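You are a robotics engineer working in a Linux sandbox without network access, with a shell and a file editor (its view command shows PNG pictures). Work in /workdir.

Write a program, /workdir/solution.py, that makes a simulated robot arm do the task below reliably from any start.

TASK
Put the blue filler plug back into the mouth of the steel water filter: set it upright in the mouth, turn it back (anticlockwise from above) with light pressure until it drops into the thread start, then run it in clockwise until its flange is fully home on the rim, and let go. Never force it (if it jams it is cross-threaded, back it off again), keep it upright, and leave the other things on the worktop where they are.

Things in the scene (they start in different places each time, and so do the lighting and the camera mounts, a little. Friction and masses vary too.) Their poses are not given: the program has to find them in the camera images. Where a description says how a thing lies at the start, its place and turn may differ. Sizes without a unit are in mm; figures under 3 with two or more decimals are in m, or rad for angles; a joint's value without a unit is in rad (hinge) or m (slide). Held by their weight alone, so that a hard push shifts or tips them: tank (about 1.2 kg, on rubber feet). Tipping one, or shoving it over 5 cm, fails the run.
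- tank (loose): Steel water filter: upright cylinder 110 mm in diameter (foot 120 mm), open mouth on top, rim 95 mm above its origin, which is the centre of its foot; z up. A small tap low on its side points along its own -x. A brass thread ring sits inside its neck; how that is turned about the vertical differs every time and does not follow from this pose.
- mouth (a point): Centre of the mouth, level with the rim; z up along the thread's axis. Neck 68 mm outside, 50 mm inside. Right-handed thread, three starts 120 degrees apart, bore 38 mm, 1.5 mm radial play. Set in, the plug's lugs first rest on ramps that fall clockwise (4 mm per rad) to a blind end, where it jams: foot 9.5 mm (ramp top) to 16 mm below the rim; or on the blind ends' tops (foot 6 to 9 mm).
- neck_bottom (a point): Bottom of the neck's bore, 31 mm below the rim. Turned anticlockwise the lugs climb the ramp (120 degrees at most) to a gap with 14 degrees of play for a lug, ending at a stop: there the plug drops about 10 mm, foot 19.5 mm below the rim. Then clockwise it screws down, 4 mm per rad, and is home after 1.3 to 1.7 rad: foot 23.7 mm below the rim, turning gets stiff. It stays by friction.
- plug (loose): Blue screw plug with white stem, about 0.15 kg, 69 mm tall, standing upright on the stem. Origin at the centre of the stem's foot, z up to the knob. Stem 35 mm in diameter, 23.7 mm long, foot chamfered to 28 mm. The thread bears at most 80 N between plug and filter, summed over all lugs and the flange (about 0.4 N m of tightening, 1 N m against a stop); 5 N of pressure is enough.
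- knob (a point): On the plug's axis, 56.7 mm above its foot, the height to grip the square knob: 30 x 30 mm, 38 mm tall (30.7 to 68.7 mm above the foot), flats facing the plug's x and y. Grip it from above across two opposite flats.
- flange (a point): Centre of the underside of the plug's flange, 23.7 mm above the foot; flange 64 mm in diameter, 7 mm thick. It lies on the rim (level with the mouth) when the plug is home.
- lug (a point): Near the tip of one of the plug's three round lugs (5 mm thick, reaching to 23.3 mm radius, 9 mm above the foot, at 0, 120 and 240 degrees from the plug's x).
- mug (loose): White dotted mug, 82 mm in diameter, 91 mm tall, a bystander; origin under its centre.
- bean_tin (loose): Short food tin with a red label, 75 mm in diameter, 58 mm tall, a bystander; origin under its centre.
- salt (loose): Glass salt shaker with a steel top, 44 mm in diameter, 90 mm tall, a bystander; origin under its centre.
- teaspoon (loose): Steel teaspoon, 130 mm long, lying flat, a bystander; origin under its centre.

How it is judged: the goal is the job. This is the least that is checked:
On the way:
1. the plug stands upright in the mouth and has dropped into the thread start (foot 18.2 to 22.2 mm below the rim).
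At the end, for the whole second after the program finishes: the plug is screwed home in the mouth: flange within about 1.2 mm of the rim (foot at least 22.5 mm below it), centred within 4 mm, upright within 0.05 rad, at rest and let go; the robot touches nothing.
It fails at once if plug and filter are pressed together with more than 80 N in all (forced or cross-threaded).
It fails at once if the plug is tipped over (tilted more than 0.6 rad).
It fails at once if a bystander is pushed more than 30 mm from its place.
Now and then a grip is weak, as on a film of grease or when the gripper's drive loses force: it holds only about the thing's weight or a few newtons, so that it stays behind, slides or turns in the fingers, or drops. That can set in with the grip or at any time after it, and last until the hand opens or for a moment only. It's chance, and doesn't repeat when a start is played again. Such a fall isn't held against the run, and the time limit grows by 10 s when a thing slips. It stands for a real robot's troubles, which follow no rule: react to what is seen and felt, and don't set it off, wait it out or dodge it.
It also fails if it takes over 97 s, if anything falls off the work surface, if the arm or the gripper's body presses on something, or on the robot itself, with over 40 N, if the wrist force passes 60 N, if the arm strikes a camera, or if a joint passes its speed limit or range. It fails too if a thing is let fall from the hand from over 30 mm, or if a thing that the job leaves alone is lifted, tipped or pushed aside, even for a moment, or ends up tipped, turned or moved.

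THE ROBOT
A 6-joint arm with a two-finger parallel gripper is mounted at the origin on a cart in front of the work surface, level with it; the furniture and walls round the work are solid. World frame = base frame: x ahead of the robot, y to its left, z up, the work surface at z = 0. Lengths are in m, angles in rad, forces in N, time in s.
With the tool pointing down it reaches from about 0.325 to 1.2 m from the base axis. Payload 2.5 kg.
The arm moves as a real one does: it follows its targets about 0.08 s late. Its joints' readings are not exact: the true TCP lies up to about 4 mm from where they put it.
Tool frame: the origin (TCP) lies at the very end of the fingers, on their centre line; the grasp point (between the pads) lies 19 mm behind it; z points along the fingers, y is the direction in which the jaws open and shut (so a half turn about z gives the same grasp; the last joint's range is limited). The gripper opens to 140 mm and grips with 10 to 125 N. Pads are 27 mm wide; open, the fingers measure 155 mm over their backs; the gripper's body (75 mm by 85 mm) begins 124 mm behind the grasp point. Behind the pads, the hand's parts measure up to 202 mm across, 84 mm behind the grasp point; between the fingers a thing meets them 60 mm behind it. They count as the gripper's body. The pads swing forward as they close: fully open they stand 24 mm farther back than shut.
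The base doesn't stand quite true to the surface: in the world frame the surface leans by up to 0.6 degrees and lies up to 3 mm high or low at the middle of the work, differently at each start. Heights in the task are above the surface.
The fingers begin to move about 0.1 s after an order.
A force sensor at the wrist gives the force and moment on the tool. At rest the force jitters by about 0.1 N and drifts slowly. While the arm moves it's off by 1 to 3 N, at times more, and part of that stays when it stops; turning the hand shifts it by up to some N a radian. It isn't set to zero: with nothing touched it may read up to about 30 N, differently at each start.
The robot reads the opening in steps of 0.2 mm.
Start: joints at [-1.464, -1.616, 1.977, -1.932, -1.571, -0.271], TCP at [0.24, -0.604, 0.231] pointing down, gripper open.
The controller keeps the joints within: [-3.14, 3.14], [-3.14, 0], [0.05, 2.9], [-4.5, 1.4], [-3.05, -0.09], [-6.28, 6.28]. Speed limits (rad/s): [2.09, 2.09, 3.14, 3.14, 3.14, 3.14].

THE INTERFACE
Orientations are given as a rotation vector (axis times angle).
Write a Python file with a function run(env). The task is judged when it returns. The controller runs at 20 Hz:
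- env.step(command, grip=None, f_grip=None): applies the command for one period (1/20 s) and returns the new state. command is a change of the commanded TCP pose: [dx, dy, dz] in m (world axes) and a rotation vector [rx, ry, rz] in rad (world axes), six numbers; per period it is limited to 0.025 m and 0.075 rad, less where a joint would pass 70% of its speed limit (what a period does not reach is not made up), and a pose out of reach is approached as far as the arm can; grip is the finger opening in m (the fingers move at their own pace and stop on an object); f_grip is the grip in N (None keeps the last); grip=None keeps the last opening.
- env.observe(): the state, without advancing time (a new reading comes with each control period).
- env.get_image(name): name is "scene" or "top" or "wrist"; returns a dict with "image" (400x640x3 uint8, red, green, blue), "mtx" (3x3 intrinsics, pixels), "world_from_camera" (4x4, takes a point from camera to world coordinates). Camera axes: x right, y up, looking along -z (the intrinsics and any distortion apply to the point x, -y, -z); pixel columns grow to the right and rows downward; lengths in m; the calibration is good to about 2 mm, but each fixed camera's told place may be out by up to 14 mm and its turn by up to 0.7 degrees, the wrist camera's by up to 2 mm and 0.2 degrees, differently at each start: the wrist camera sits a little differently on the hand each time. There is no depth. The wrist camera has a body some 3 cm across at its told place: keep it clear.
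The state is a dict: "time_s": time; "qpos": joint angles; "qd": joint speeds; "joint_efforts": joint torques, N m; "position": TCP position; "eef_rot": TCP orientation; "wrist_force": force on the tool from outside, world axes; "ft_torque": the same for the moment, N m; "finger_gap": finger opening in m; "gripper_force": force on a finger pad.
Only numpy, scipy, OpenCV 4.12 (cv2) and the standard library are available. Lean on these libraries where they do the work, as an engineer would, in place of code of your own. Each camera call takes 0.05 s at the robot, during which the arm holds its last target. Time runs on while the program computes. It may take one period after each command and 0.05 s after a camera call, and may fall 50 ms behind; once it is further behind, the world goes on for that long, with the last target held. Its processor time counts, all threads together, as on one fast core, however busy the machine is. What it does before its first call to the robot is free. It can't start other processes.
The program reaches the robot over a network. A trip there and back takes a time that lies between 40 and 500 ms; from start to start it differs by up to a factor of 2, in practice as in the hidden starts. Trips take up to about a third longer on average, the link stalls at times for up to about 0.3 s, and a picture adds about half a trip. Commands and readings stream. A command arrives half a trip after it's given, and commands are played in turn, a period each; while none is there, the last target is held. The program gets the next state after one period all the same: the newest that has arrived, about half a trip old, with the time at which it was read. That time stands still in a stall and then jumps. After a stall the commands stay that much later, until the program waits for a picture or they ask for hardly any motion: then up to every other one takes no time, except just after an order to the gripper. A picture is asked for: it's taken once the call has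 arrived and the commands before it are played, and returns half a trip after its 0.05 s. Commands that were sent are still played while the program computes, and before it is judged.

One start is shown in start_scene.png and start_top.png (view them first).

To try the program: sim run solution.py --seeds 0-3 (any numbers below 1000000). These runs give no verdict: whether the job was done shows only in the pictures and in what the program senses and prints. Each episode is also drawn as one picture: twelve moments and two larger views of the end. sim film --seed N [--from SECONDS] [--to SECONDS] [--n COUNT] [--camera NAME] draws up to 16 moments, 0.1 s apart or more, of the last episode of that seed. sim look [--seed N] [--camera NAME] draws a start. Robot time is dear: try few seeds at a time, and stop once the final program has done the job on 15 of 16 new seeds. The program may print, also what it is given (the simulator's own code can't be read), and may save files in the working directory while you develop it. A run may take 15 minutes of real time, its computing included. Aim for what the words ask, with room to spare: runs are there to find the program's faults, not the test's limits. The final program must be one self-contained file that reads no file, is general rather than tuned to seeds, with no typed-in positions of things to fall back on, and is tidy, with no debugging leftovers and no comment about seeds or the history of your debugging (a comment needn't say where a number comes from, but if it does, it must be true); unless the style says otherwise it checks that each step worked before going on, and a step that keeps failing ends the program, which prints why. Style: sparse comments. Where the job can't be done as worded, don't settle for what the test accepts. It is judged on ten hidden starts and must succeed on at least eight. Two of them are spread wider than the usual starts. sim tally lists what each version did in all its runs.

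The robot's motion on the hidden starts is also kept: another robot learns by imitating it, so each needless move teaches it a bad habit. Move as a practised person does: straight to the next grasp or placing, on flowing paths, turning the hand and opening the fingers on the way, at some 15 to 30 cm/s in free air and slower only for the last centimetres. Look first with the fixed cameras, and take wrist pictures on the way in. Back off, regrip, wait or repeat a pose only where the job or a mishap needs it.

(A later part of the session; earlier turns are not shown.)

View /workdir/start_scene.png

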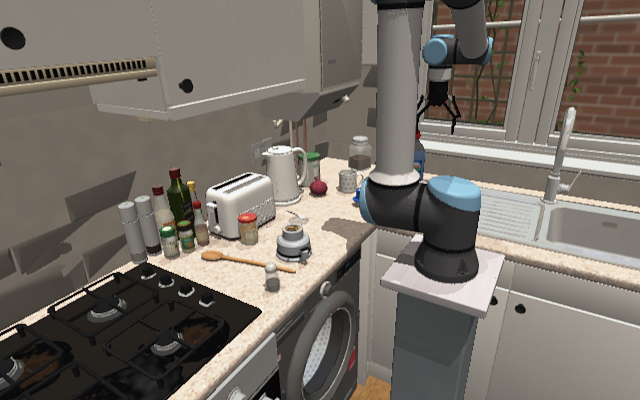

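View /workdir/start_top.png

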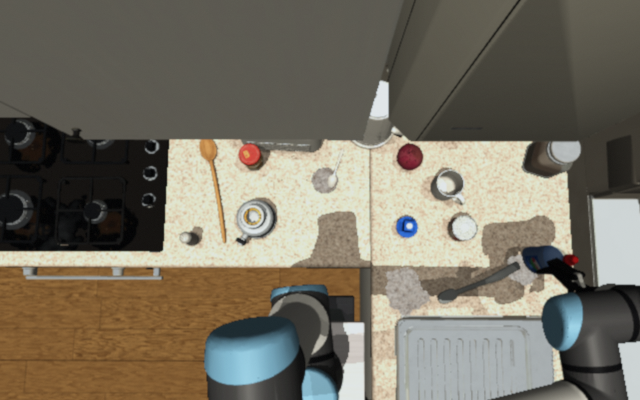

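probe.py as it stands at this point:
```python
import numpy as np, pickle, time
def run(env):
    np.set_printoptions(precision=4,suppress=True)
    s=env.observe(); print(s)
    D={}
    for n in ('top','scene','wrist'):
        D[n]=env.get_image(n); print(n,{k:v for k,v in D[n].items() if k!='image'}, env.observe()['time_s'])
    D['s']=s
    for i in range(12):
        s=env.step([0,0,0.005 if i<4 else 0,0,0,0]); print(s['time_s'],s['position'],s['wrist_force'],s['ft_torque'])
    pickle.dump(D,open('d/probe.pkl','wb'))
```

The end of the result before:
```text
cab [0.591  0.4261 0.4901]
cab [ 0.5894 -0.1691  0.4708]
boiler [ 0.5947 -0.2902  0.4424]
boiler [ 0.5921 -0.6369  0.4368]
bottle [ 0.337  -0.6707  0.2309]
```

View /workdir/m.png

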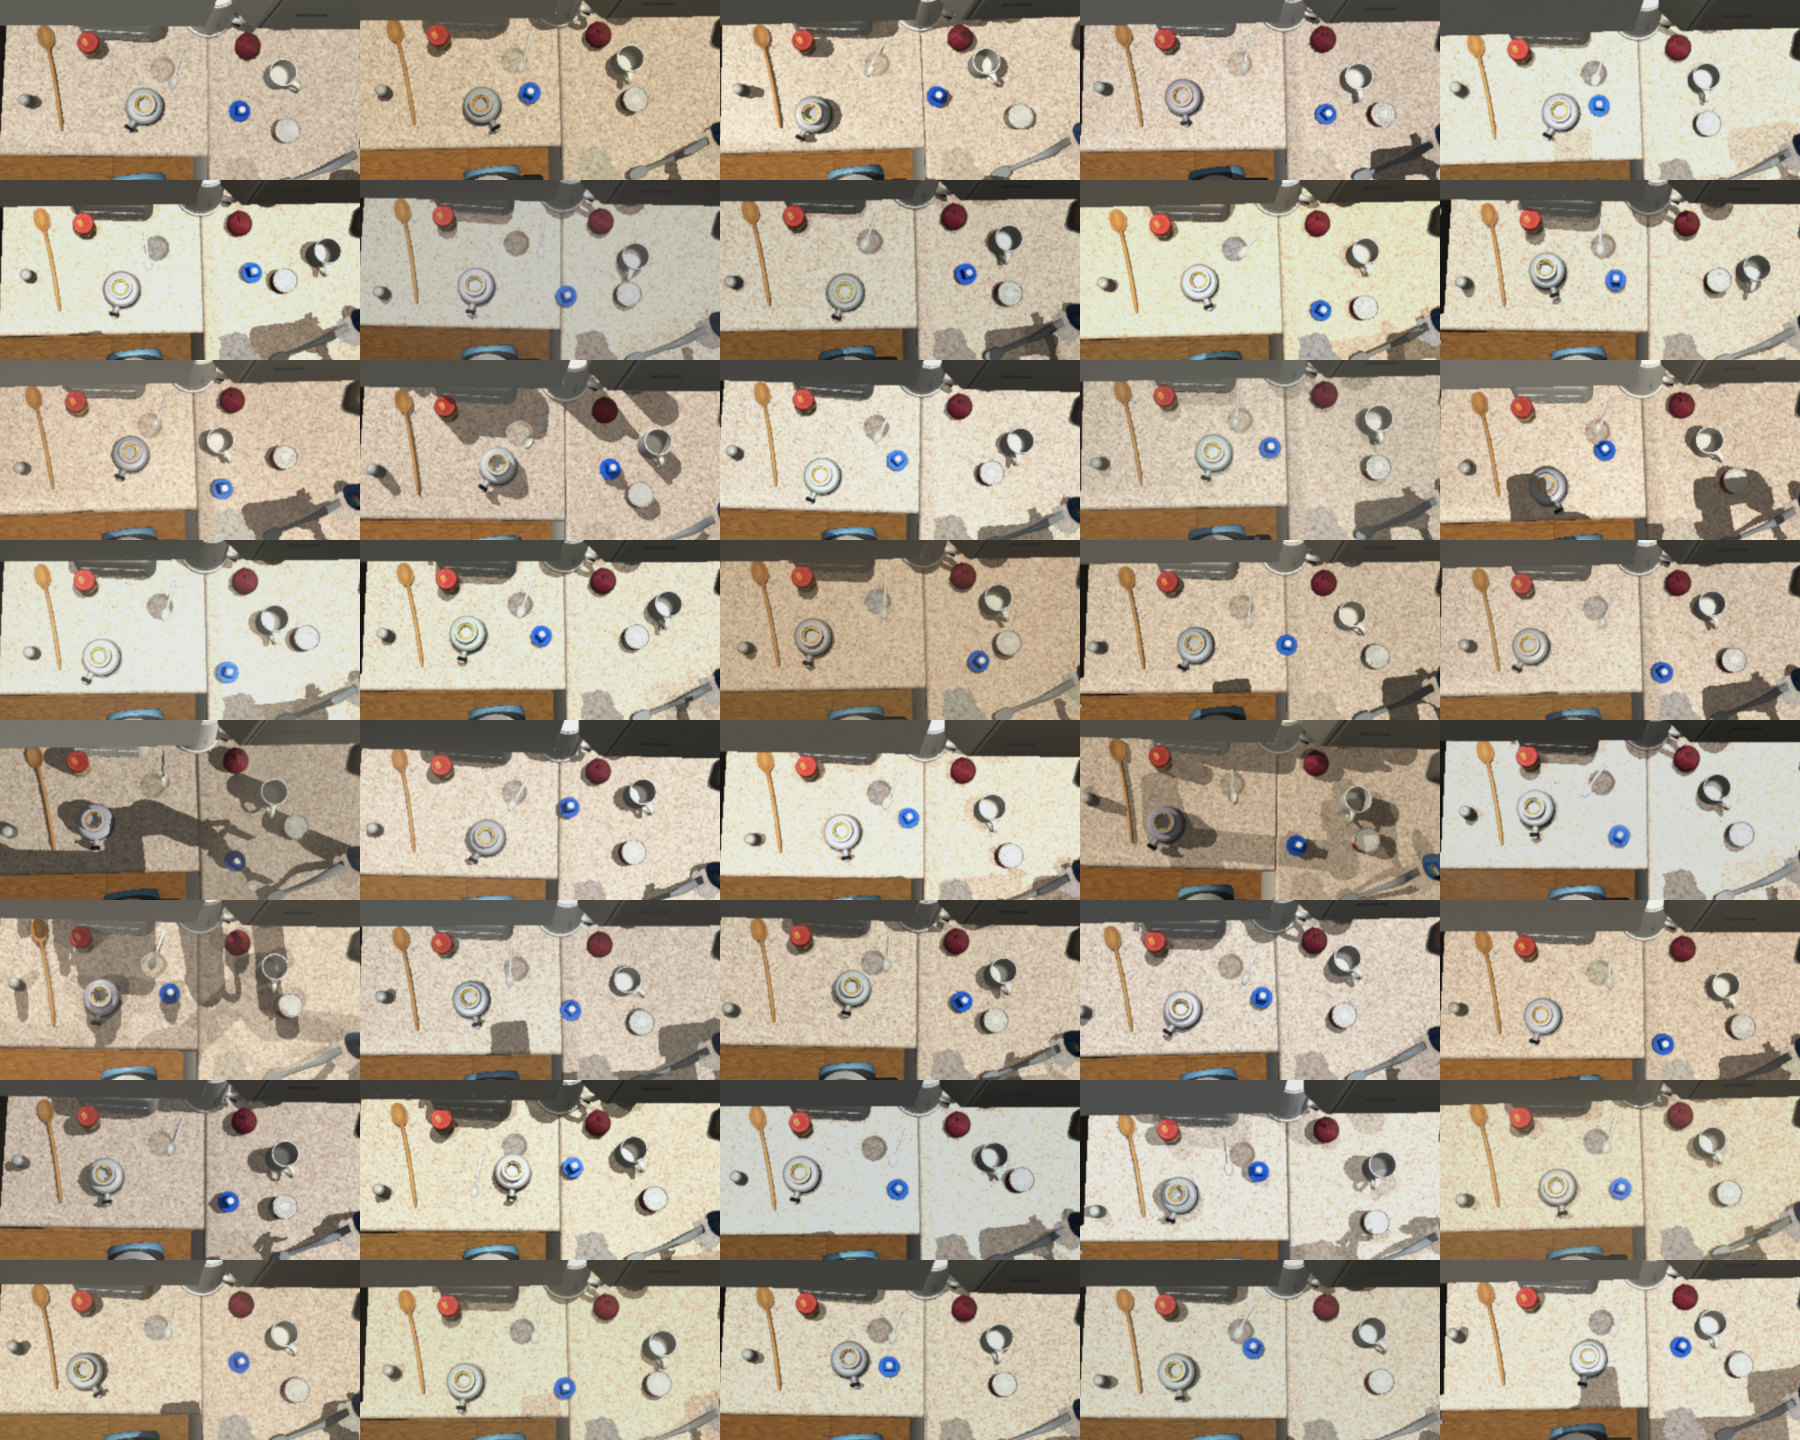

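```bash
cd /workdir; cat > vis.py <<'E'
import cv2, numpy as np
def ray(cam, uv):
    K, W = cam["mtx"], cam["world_from_camera"]
    uv = np.asarray(uv, float)
    d = np.stack([(uv[..., 0] - K[0, 2]) / K[0, 0], (K[1, 2] - uv[..., 1]) / K[1, 1], -np.ones(uv.shape[:-1])], -1)
    return W[:3, 3], d @ W[:3, :3].T
def on_plane(cam, uv, z):
    o, d = ray(cam, uv)
    return o + d * ((z - o[2]) / d[..., 2])[..., None]
def project(cam, p):
    K, W = cam["mtx"], cam["world_from_camera"]
    c = (np.asarray(p) - W[:3, 3]) @ W[:3, :3]
    return np.stack([K[0, 2] - K[0, 0] * c[..., 0] / c[..., 2], K[1, 2] + K[1, 1] * c[..., 1] / c[..., 2]], -1)
def plan_view(cam, centre, half, res):
    gx, gy = np.meshgrid(np.arange(-half[0], half[0] + res / 2, res), np.arange(-half[1], half[1] + res / 2, res), indexing="ij")
    pts = np.stack([gx, gy, 0 * gx], -1) + centre
    uv = project(cam, pts).astype(np.float32)
    return cv2.remap(cam["image"], uv, None, cv2.INTER_LINEAR).astype(np.float32), pts
def band(r0, r1, res, size):
    n = int(size / res) + 1
    y, x = np.mgrid[-n:n + 1, -n:n + 1] * res
    r = np.hypot(x, y)
    k = (np.clip((r - r0) / res + .5, 0, 1) if r0 > 0 else 1) * np.clip((r1 - r) / res + .5, 0, 1)
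    return (k / k.sum()).astype(np.float32)
def blueness(img):
    return (img[..., 2] - img[..., 0]) / (img[..., 2] + img[..., 0] + 30)
def brassness(img):
    return (np.minimum(img[..., 0], img[..., 1]) - img[..., 2]) / (img.max(-1) + 30)
def mean_in(f, r0, r1, res):
    return cv2.filter2D(f, -1, band(r0, r1, res, r1))
def best(score, pts):
    i = np.unravel_index(np.argmax(score), score.shape)
    s=score.copy(); s[np.linalg.norm(pts-pts[i],axis=-1)<.05]=-9
    return pts[i], score[i], s.max()
def spot_plug(cam, c, half, res=.003):
    img, pts = plan_view(cam, [*c, .031], half, res)
    b = np.clip(blueness(img), 0, .35)
    return best(mean_in(b, .018, .030, res) - 2*mean_in(b, .042, .052, res), pts)
def spot_tank(cam, c, half, res=.002):
    img, pts = plan_view(cam, [*c, .088], half, res)
    y = brassness(img)
    ring=mean_in(y, .019, .025, res)
    s=ring - np.maximum(mean_in(y, 0, .013, res), mean_in(y, .029, .048, res))
    chroma=(img.max(-1)-img.min(-1))/(img.max(-1)+30)
    return best(s-np.maximum(mean_in(chroma,.029,.048,res)-.1,0), pts)
E
cat > t1.py <<'E'
from vis import *
import pickle,time
np.set_printoptions(precision=3,suppress=True)
c=pickle.load(open('d/probe.pkl','rb'))['top']
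for i in range(40):
    c['image']=cv2.imread(f'tops/{i}.png')[:,:,::-1].copy()
    t=time.time()
    a=spot_plug(c,(.48,-.05),(.22,.55));b=spot_tank(c,(.48,-.05),(.22,.55))
    print(i,a[0],'%.2f %.2f'%a[1:],b[0],'%.3f %.3f'%b[1:],'%.3f'%(time.time()-t))
E
python3 t1.py
```

```text
0 [ 0.452 -0.273  0.031] 0.34 0.04 [0.468 0.014 0.088] 0.245 0.007 0.066
1 [ 0.509 -0.063  0.031] 0.35 0.10 [0.47  0.082 0.088] 0.194 -0.028 0.056
2 [ 0.497 -0.207  0.031] 0.34 0.11 [0.442 0.168 0.088] 0.234 0.005 0.055
3 [ 0.443 -0.291  0.031] 0.34 0.13 [0.494 0.138 0.088] 0.231 0.009 0.052
4 [ 0.47  -0.03   0.031] 0.35 0.01 [0.45  0.086 0.088] 0.296 0.081 0.051
5 [ 0.509 -0.312  0.031] 0.34 0.08 [0.458 0.084 0.088] 0.281 0.060 0.053
6 [ 0.437 -0.171  0.031] 0.33 0.10 [0.468 0.1   0.088] 0.233 0.047 0.055
7 [ 0.506 -0.294  0.031] 0.34 0.13 [0.448 0.07  0.088] 0.288 0.012 0.053
8 [ 0.395 -0.276  0.031] 0.34 0.05 [0.48  0.09  0.088] 0.257 0.039 0.058
9 [ 0.488 -0.081  0.031] 0.34 0.12 [0.516 0.128 0.088] 0.244 0.014 0.058
10 [ 0.398 -0.219  0.031] 0.33 0.10 [0.506 0.054 0.088] 0.229 -0.003 0.056
11 [ 0.458 -0.306  0.031] 0.34 0.00 [0.47  0.032 0.088] 0.214 0.006 0.056
12 [ 0.485 -0.084  0.031] 0.34 0.11 [0.438 0.14  0.088] 0.254 0.019 0.054
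13 [ 0.524 -0.123  0.031] 0.34 0.10 [0.508 0.048 0.088] 0.231 0.005 0.053
14 [ 0.515 -0.048  0.031] 0.34 0.02 [0.408 0.124 0.088] 0.239 0.005 0.058
15 [ 0.389 -0.234  0.031] 0.33 0.07 [0.436 0.144 0.088] 0.250 0.051 0.056
16 [ 0.5   -0.096  0.031] 0.34 0.11 [0.506 0.126 0.088] 0.282 0.032 0.055
17 [ 0.422 -0.33   0.031] 0.32 0.07 [0.496 0.17  0.088] 0.197 -0.005 0.056
18 [ 0.47  -0.174  0.031] 0.34 0.10 [0.472 0.102 0.088] 0.233 0.005 0.054
19 [ 0.389 -0.219  0.031] 0.34 0.07 [0.468 0.176 0.088] 0.187 0.003 0.054
20 [ 0.362 -0.255  0.031] 0.16 0.07 [0.48  0.162 0.088] 0.201 0.003 0.058
21 [ 0.524 -0.183  0.031] 0.33 0.07 [0.434 0.066 0.088] 0.229 0.010 0.057
22 [ 0.491 -0.12   0.031] 0.34 0.01 [0.45  0.082 0.088] 0.267 0.042 0.055
23 [ 0.41  -0.204  0.031] 0.34 0.15 [0.474 0.19  0.088] 0.197 -0.018 0.056
24 [ 0.44  -0.09   0.031] 0.34 0.13 [0.52  0.162 0.088] 0.266 0.064 0.054
25 [ 0.506 -0.063  0.031] 0.31 0.08 [0.494 0.142 0.088] 0.199 -0.001 0.054
26 [ 0.455 -0.186  0.031] 0.34 0.06 [0.488 0.116 0.088] 0.254 0.014 0.057
27 [ 0.482 -0.282  0.031] 0.34 0.11 [0.522 0.05  0.088] 0.253 0.008 0.055
28 [ 0.494 -0.099  0.031] 0.35 0.11 [0.458 0.14  0.088] 0.225 0.017 0.057
29 [ 0.353 -0.222  0.031] 0.34 0.01 [0.438 0.14  0.088] 0.222 0.003 0.054
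30 [ 0.419 -0.237  0.031] 0.34 0.08 [0.498 0.132 0.088] 0.200 0.013 0.053
31 [ 0.524 -0.192  0.031] 0.34 0.11 [ 0.51  -0.012  0.088] 0.227 0.018 0.054
32 [ 0.458 -0.087  0.031] 0.34 0.08 [0.504 0.204 0.088] 0.272 0.065 0.055
33 [ 0.512 -0.09   0.031] 0.34 0.01 [0.44  0.152 0.088] 0.266 0.050 0.056
34 [ 0.461 -0.096  0.031] 0.33 0.08 [0.464 0.096 0.088] 0.183 0.012 0.053
35 [ 0.479 -0.273  0.031] 0.33 0.03 [0.452 0.192 0.088] 0.194 0.011 0.052
36 [ 0.401 -0.168  0.031] 0.34 0.03 [0.422 0.132 0.088] 0.230 0.014 0.054
37 [ 0.467 -0.06   0.031] 0.34 0.04 [0.488 0.058 0.088] 0.236 0.013 0.054
38 [ 0.524 -0.072  0.031] 0.35 0.03 [0.452 0.158 0.088] 0.243 0.023 0.056
39 [ 0.527 -0.279  0.031] 0.34 0.10 [0.49  0.004 0.088] 0.271 0.027 0.053
```

```bash
cd /workdir; cat > arm.py <<'E'
from scipy.spatial.transform import Rotation
DT=.05
def down(yaw):
    return Rotation.from_euler("z", yaw) * Rotation.from_euler("x", np.pi)
def yaw_of(rotvec):
    m = Rotation.from_rotvec(rotvec).as_matrix()
    return np.arctan2(m[1, 0], m[0, 0])
class Arm:
    def __init__(self, env):
        self.env = env
        self.s = env.observe()
        self.pose = np.r_[self.s["position"], yaw_of(self.s["eef_rot"])]
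        self.log=[]
    def step(self, pose=None, **kw):
        d = np.zeros(4) if pose is None else pose - self.pose
        self.s = self.env.step([*d[:3], 0, 0, d[3]], **kw)
        self.pose = self.pose + d
        self.log.append((self.pose.copy(),self.s))
    def hold(self, t, **kw):
        for _ in range(round(t / DT)): self.step(**kw)
    def move(self, *via, speed=.25, **kw):
        P = np.array([self.pose, *via])
        from scipy.special import comb
        n=len(P)-1; u=np.linspace(0,1,200)[:,None];k=np.arange(n+1)
        C=(comb(n,k)*u**k*(1-u)**(n-k))@P
        d=np.diff(C,axis=0)
        c=np.r_[0,np.cumsum(np.maximum(np.linalg.norm(d[:,:3],axis=1)/speed,abs(d[:,3])/1.2)+1e-9)]
        N=int(np.ceil((c[-1]+.4)/DT)); t=(np.arange(N)+.5)*DT
        v=np.minimum(1,np.minimum(t,N*DT-t)/.4); s=np.cumsum(v);s*=c[-1]/s[-1]
        for x in s: self.step(np.array([np.interp(x,c,C[:,j]) for j in range(4)]),**kw)
E
cat > p2.py <<'E'
import pickle,os
def run(env):
    np.set_printoptions(precision=4,suppress=True)
    a=Arm(env); D={}
    def pic(k,n='wrist'):
        D[k]=env.get_image(n); D[k]['s']=env.observe(); D[k]['pose']=a.pose.copy(); return D[k]
    c=pic('top','top'); pic('start')
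    p=spot_plug(c,(.48,-.05),(.22,.55))[0]; t=spot_tank(c,(.48,-.05),(.22,.55))[0]
    y=-.6
    a.move([p[0],p[1],.15,y],grip=.06)
    c=pic('plug'); a.hold(.3); pic('plug2')
    print(p,spot_plug(c,p[:2],(.08,.08),.001))
    a.move([t[0],t[1]-.068,.19,1.57],grip=.03)
    c=pic('tank'); a.hold(.3); pic('tank2')
    print(t,spot_tank(c,t[:2],(.08,.08),.001))
    D['log']=a.log
    pickle.dump(D,open('d/p2_%d.pkl'%len(os.listdir('d')),'wb'))
E
cat vis.py arm.py p2.py > probe.py; for s in 0 20 15; do sim run probe.py --seeds $s; done; ls d;  python3 -c "
import cv2,numpy as np,pickle,glob
rows=[]
for f in sorted(glob.glob('d/p2*')):
    D=pickle.load(open(f,'rb')); rows.append(np.hstack([D[k]['image'][:,:,::-1] for k in ('start','plug','tank')]))
cv2.imwrite('m.png',np.vstack(rows))"
```

View /workdir/m.png

```text
seed 0: ran (7.49 s, 0.08 s of it while the program computed)
  peaks (forces smoothed over 0.04 s; joint_speed as a share of its limit): {'wrist_N': 1.14, 'joint_speed': 0.31}
  printed:
    [ 0.452 -0.273  0.031] (array([ 0.447, -0.271,  0.031]), np.float32(0.34864366), np.float32(0.010752964))
    [0.468 0.014 0.088] (array([0.461, 0.013, 0.088]), np.float32(0.35635746), np.float32(0.0024860576))
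seed 0 drawn, picture: /workdir/pics/film_2_0.png
1 run
seed 20: ran (6.94 s, 0.06 s of it while the program computed)
  peaks (forces smoothed over 0.04 s; joint_speed as a share of its limit): {'wrist_N': 1.04, 'joint_speed': 0.25}
  printed:
    [ 0.335 -0.3    0.031] (array([ 0.338, -0.284,  0.031]), np.float32(0.32860672), np.float32(7.611196e-17))
    [0.462 0.124 0.088] (array([0.466, 0.136, 0.088]), np.float32(0.25829074), np.float32(-0.003138058))
seed 20 drawn, picture: /workdir/pics/film_3_20.png
1 run
seed 15: ran (7.49 s, 0.07 s of it while the program computed)
  peaks (forces smoothed over 0.04 s; joint_speed as a share of its limit): {'wrist_N': 1.05, 'joint_speed': 0.27}
  printed:
    [ 0.371 -0.234  0.031] (array([ 0.374, -0.239,  0.031]), np.float32(0.33873728), np.float32(0.00019684227))
    [0.418 0.14  0.088] (array([0.418, 0.134, 0.088]), np.float32(0.2587226), np.float32(0.008617766))
seed 15 drawn, picture: /workdir/pics/film_4_15.png
1 run
p2_1.pkl
p2_2.pkl
p2_3.pkl
probe.pkl
```

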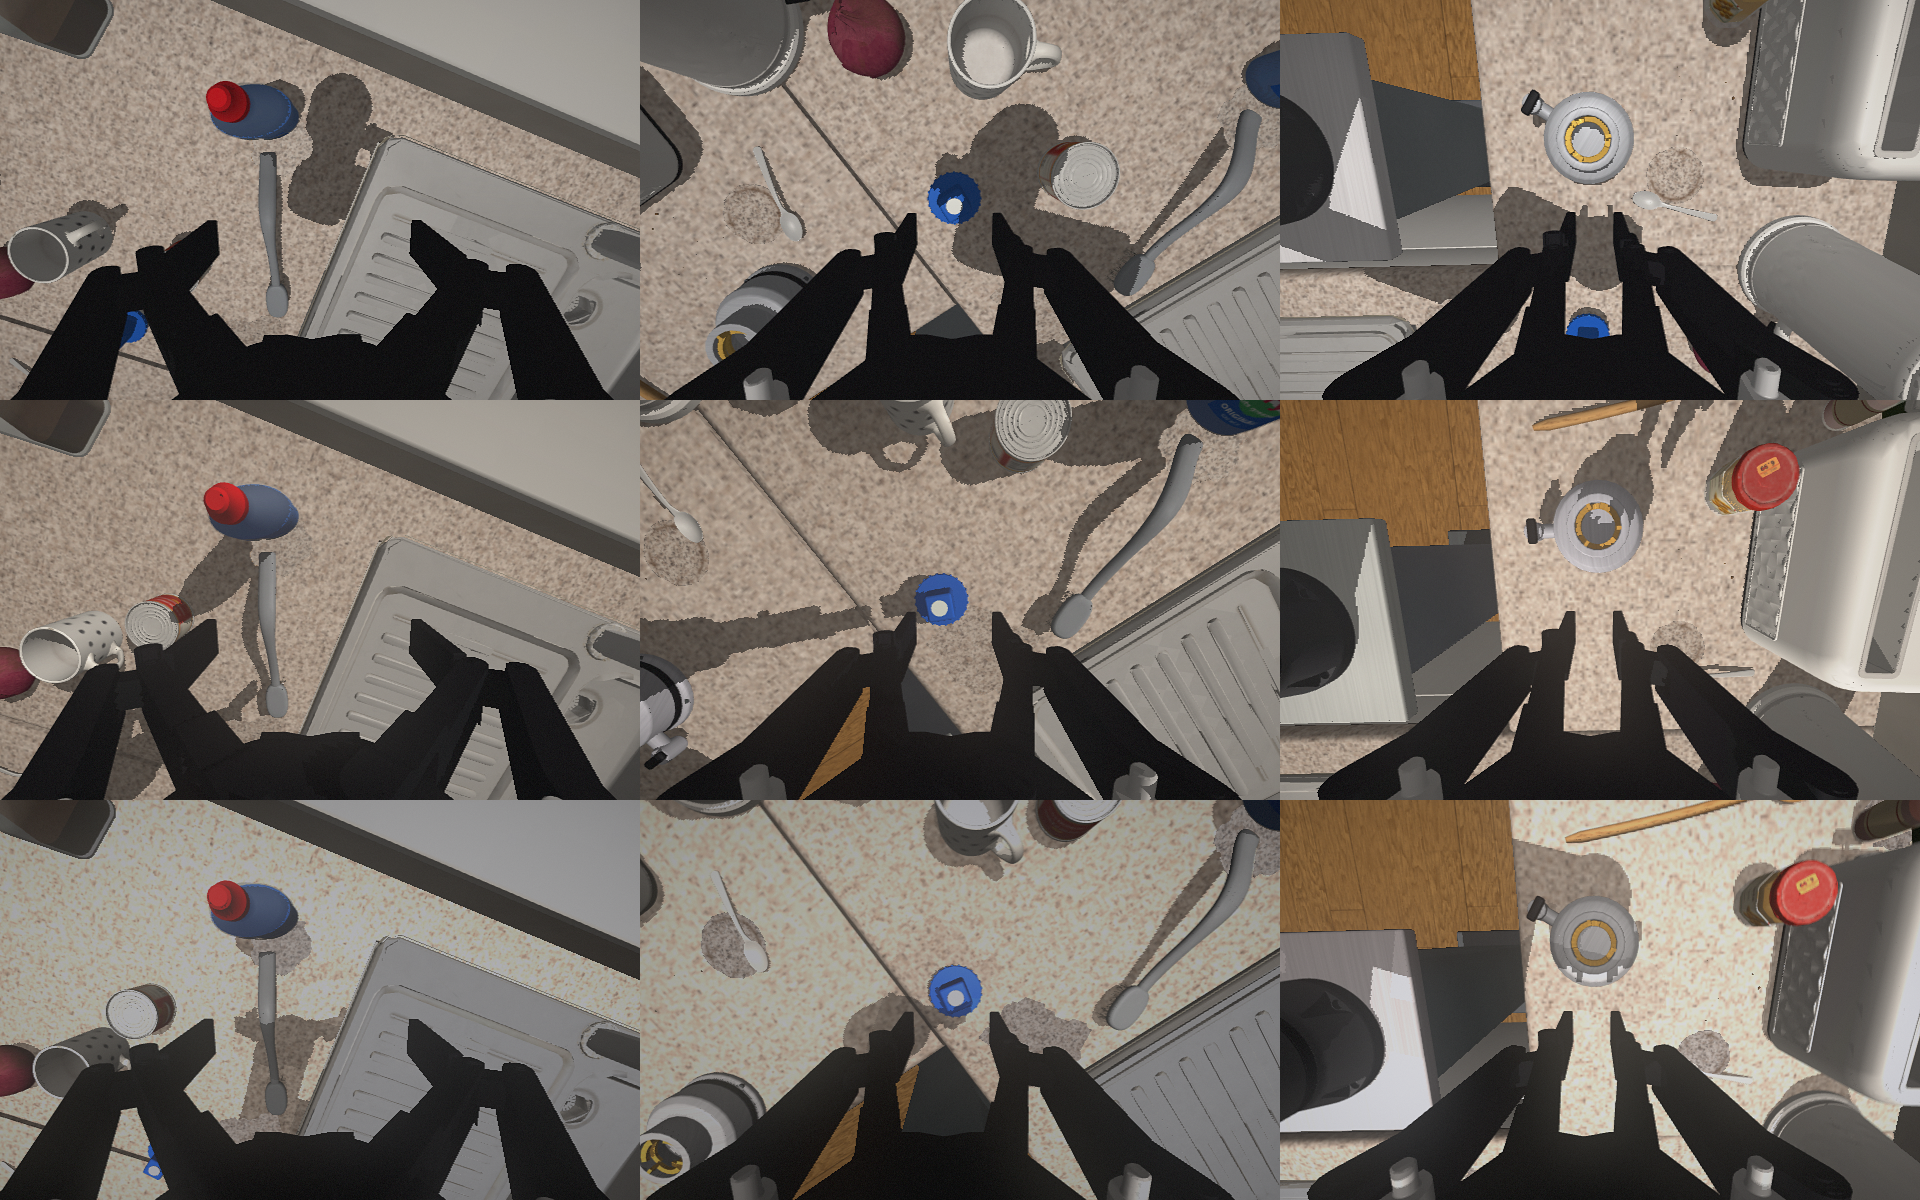

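```bash
cd /workdir; cat > t2.py <<'E'
from vis import *
import pickle,glob
np.set_printoptions(precision=4,suppress=True)
from scipy.spatial.transform import Rotation as R
rows=[]
for f in sorted(glob.glob('d/p2*')):
    D=pickle.load(open(f,'rb'));r=[]
    for k,fn,h in (('plug',spot_plug,40),('tank',spot_tank,55)):
        c=D[k];p=fn(c,c['pose'][:2]+(k=='tank')*np.array([0,.068]),(.06,.06),.001)[0];u,v=project(c,p).astype(int)
        r.append(cv2.resize(c['image'][v-h:v+h,u-h:u+h,::-1],(480,480),interpolation=cv2.INTER_NEAREST))
        for kk in (k,k+'2'):
            c=D[kk];s=c['s'];T=np.eye(4);T[:3,:3]=R.from_rotvec(s['eef_rot']).as_matrix();T[:3,3]=s['position']
            print(kk,fn(c,p[:2],(.01,.01),.0004)[0],c['world_from_camera'][:3,3],(np.linalg.inv(T)@c['world_from_camera'])[:3,3],s['position']-c['pose'][:3],s['finger_gap'])
    print(c['mtx'].ravel())
    r.append(cv2.resize(D['tank']['image'][190:270,275:355,::-1],(480,480),interpolation=cv2.INTER_NEAREST))
    r.append(cv2.resize(D['plug']['image'][180:290,260:370,::-1],(480,480),interpolation=cv2.INTER_NEAREST))
    rows.append(np.hstack(r))
cv2.imwrite('m.png',np.vstack(rows))
for p,s in D['log'][::3]: print('%.2f'%s['time_s'],p,s['position'],s['wrist_force'],s['ft_torque'])
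E
python3 t2.py
```

View /workdir/m.png

```text
plug [ 0.437 -0.261  0.031] [ 0.5065 -0.3159  0.3743] [ 0.0692  0.0046 -0.2244] [-0.  0. -0.] 0.06006
plug2 [ 0.437 -0.261  0.031] [ 0.5077 -0.3143  0.374 ] [ 0.0692  0.0026 -0.224 ] [ 0. -0.  0.] 0.06006
tank [0.451  0.0042 0.088 ] [0.4713 0.0142 0.4139] [ 0.0683  0.0032 -0.2239] [ 0.     -0.0001  0.    ] 0.03003
tank2 [0.451 0.003 0.088] [0.4707 0.0152 0.414 ] [ 0.0692  0.0026 -0.224 ] [-0.  0.  0.] 0.03003
[286.9648   0.     316.3237   0.     286.9648 199.4926   0.       0.
   1.    ]
plug [ 0.328 -0.274  0.031] [ 0.3899 -0.3431  0.3744] [ 0.0697  0.0046 -0.2244] [-0.      0.0001 -0.    ] 0.06006
plug2 [ 0.328 -0.274  0.031] [ 0.3907 -0.3412  0.374 ] [ 0.0692  0.0026 -0.224 ] [0. 0. 0.] 0.06006
tank [0.476  0.1452 0.088 ] [0.4648 0.1236 0.4138] [ 0.0677  0.0027 -0.2238] [-0. -0.  0.] 0.03003
tank2 [0.4756 0.146  0.088 ] [0.4647 0.1252 0.414 ] [ 0.0692  0.0026 -0.224 ] [ 0.  0. -0.] 0.03003
[286.9648   0.     316.3237   0.     286.9648 199.4926   0.       0.
   1.    ]
plug [ 0.364 -0.229  0.031] [ 0.4259 -0.2771  0.3743] [ 0.0697  0.0046 -0.2244] [-0.  0. -0.] 0.06006
plug2 [ 0.364 -0.229  0.031] [ 0.4267 -0.2752  0.374 ] [ 0.0692  0.0026 -0.224 ] [ 0. -0.  0.] 0.06006
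tank [0.418 0.144 0.088] [0.4212 0.1399 0.4138] [ 0.0678  0.0031 -0.2239] [-0.  0. -0.] 0.03003
tank2 [0.408  0.1408 0.088 ] [0.4207 0.1412 0.414 ] [ 0.0692  0.0026 -0.224 ] [ 0.  0. -0.] 0.03003
[286.9648   0.     316.3237   0.     286.9648 199.4926   0.       0.
   1.    ]
0.46 [ 0.24   -0.6035  0.2311 -1.1919] [ 0.2398 -0.6042  0.2312] [-1.3348 -1.2305  2.9553] [-0.0236 -0.109  -0.0562]
0.61 [ 0.2437 -0.593   0.2288 -1.1751] [ 0.24   -0.6036  0.2311] [-2.1586 -1.7377  3.5558] [-0.1336 -0.0632 -0.0597]
0.75 [ 0.2519 -0.5698  0.2237 -1.138 ] [ 0.2428 -0.5956  0.2293] [-1.6176 -2.2318  3.2584] [-0.1744 -0.0548 -0.0625]
0.89 [ 0.2636 -0.5369  0.2165 -1.0852] [ 0.2496 -0.5765  0.2252] [-0.8111 -2.8044  2.8878] [-0.1657 -0.0726 -0.0633]
1.06 [ 0.2755 -0.5032  0.2091 -1.0313] [ 0.262  -0.5416  0.2175] [-1.4783 -1.055   2.7324] [-0.0197 -0.1181 -0.0599]
1.21 [ 0.2875 -0.4696  0.2017 -0.9774] [ 0.274  -0.5079  0.2101] [-1.5983 -0.3125  3.1987] [-0.0082 -0.1228 -0.0594]
1.35 [ 0.2994 -0.4359  0.1943 -0.9235] [ 0.2853 -0.4761  0.2032] [-0.662  -1.6085  2.0315] [-0.0101 -0.1202 -0.0569]
1.51 [ 0.3113 -0.4023  0.1869 -0.8696] [ 0.2979 -0.4406  0.1953] [-0.968  -1.2433  1.988 ] [-0.0005 -0.1386 -0.0532]
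1.66 [ 0.3233 -0.3686  0.1795 -0.8156] [ 0.3098 -0.4069  0.188 ] [-0.8622 -1.549   2.453 ] [-0.0001 -0.1342 -0.0596]
1.80 [ 0.3352 -0.335   0.1722 -0.7617] [ 0.3211 -0.3751  0.181 ] [-0.1267 -1.6328  2.8955] [ 0.0104 -0.1429 -0.0515]
1.95 [ 0.3471 -0.3013  0.1648 -0.7078] [ 0.333  -0.3415  0.1736] [-3.2347 -0.7264  3.5368] [ 0.0153 -0.1435 -0.0473]
2.10 [ 0.3588 -0.2684  0.1575 -0.655 ] [ 0.3443 -0.3096  0.1666] [-4.4627 -0.8134  3.6401] [-0.0174 -0.14   -0.0489]
2.26 [ 0.367  -0.2452  0.1525 -0.618 ] [ 0.3567 -0.2746  0.1589] [-2.0622 -1.2762  2.9187] [ 0.1412 -0.194  -0.0434]
2.41 [ 0.3708 -0.2347  0.1502 -0.6011] [ 0.3657 -0.249   0.1533] [-2.2859 -0.1267  2.7606] [ 0.1811 -0.2105 -0.038 ]
2.77 [ 0.371 -0.234  0.15  -0.6  ] [ 0.3711 -0.234   0.15  ] [-2.6397 -1.0332  3.0217] [ 0.037  -0.151  -0.0436]
2.92 [ 0.371 -0.234  0.15  -0.6  ] [ 0.371 -0.234  0.15 ] [-2.3112 -1.2845  2.7784] [ 0.0332 -0.1564 -0.0428]
3.28 [ 0.3713 -0.2319  0.1503 -0.5853] [ 0.371 -0.234  0.15 ] [-2.4952 -1.1812  2.8467] [ 0.032  -0.1585 -0.0387]
3.42 [ 0.373  -0.2211  0.1517 -0.5084] [ 0.3713 -0.2324  0.1502] [-2.1832 -1.4691  3.3489] [-0.0807 -0.1474 -0.0397]
3.57 [ 0.3761 -0.2009  0.1543 -0.3654] [ 0.3726 -0.2236  0.1513] [-3.4662 -1.4625  2.0849] [-0.0813 -0.1475 -0.0267]
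3.73 [ 0.3799 -0.1761  0.1576 -0.1895] [ 0.3758 -0.2027  0.1541] [-4.8727 -0.924   4.1056] [-0.0134 -0.157  -0.0255]
3.88 [ 0.3837 -0.1513  0.1608 -0.0135] [ 0.3794 -0.1796  0.1571] [-4.3202 -0.8556  1.8978] [ 0.0615 -0.1667 -0.0036]
4.03 [ 0.3875 -0.1265  0.1641  0.1624] [ 0.3833 -0.1547  0.1604] [-3.4215 -0.8182  3.9291] [ 0.0724 -0.1687  0.014 ]
4.18 [ 0.3913 -0.1017  0.1673  0.3384] [ 0.3871 -0.1299  0.1636] [-4.0554 -1.4426  2.0942] [ 0.1088 -0.161   0.0197]
4.33 [ 0.3951 -0.0769  0.1705  0.5143] [ 0.3909 -0.1051  0.1669] [-2.001  -3.0804  2.9529] [ 0.129  -0.1614  0.041 ]
4.46 [ 0.3989 -0.0521  0.1738  0.6903] [ 0.394  -0.0844  0.1696] [-3.4762 -2.2084  2.8393] [ 0.1423 -0.156   0.0641]
4.62 [ 0.4028 -0.0272  0.177   0.8662] [ 0.3983 -0.0568  0.1731] [-2.2533 -2.6013  3.1339] [ 0.1616 -0.1328  0.0729]
4.78 [ 0.4066 -0.0024  0.1803  1.0422] [ 0.4023 -0.0307  0.1766] [-1.7262 -2.2943  3.0263] [ 0.1745 -0.1219  0.1051]
4.93 [0.4104 0.0224 0.1835 1.2181] [ 0.4061 -0.0059  0.1798] [-0.8377 -4.0356  1.7548] [ 0.182  -0.0956  0.1097]
5.08 [0.4141 0.0467 0.1867 1.3904] [0.4097 0.0176 0.1829] [-3.557  -3.9926  4.7935] [ 0.195  -0.0887  0.1284]
5.23 [0.4167 0.0637 0.1889 1.5114] [0.4137 0.0433 0.1863] [-3.0314 -3.1579  3.7397] [ 0.2718 -0.0777  0.1452]
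5.37 [0.4179 0.0715 0.1899 1.5663] [0.4162 0.06   0.1885] [-2.7286 -3.5012  4.4021] [ 0.3041 -0.0733  0.1508]
5.74 [0.418 0.072 0.19  1.57 ] [0.418 0.072 0.19 ] [-3.3846 -3.8648  2.9402] [ 0.1855 -0.0493  0.1436]
5.88 [0.418 0.072 0.19  1.57 ] [0.418 0.072 0.19 ] [-3.5166 -3.9401  3.0078] [ 0.1834 -0.0503  0.1485]
```

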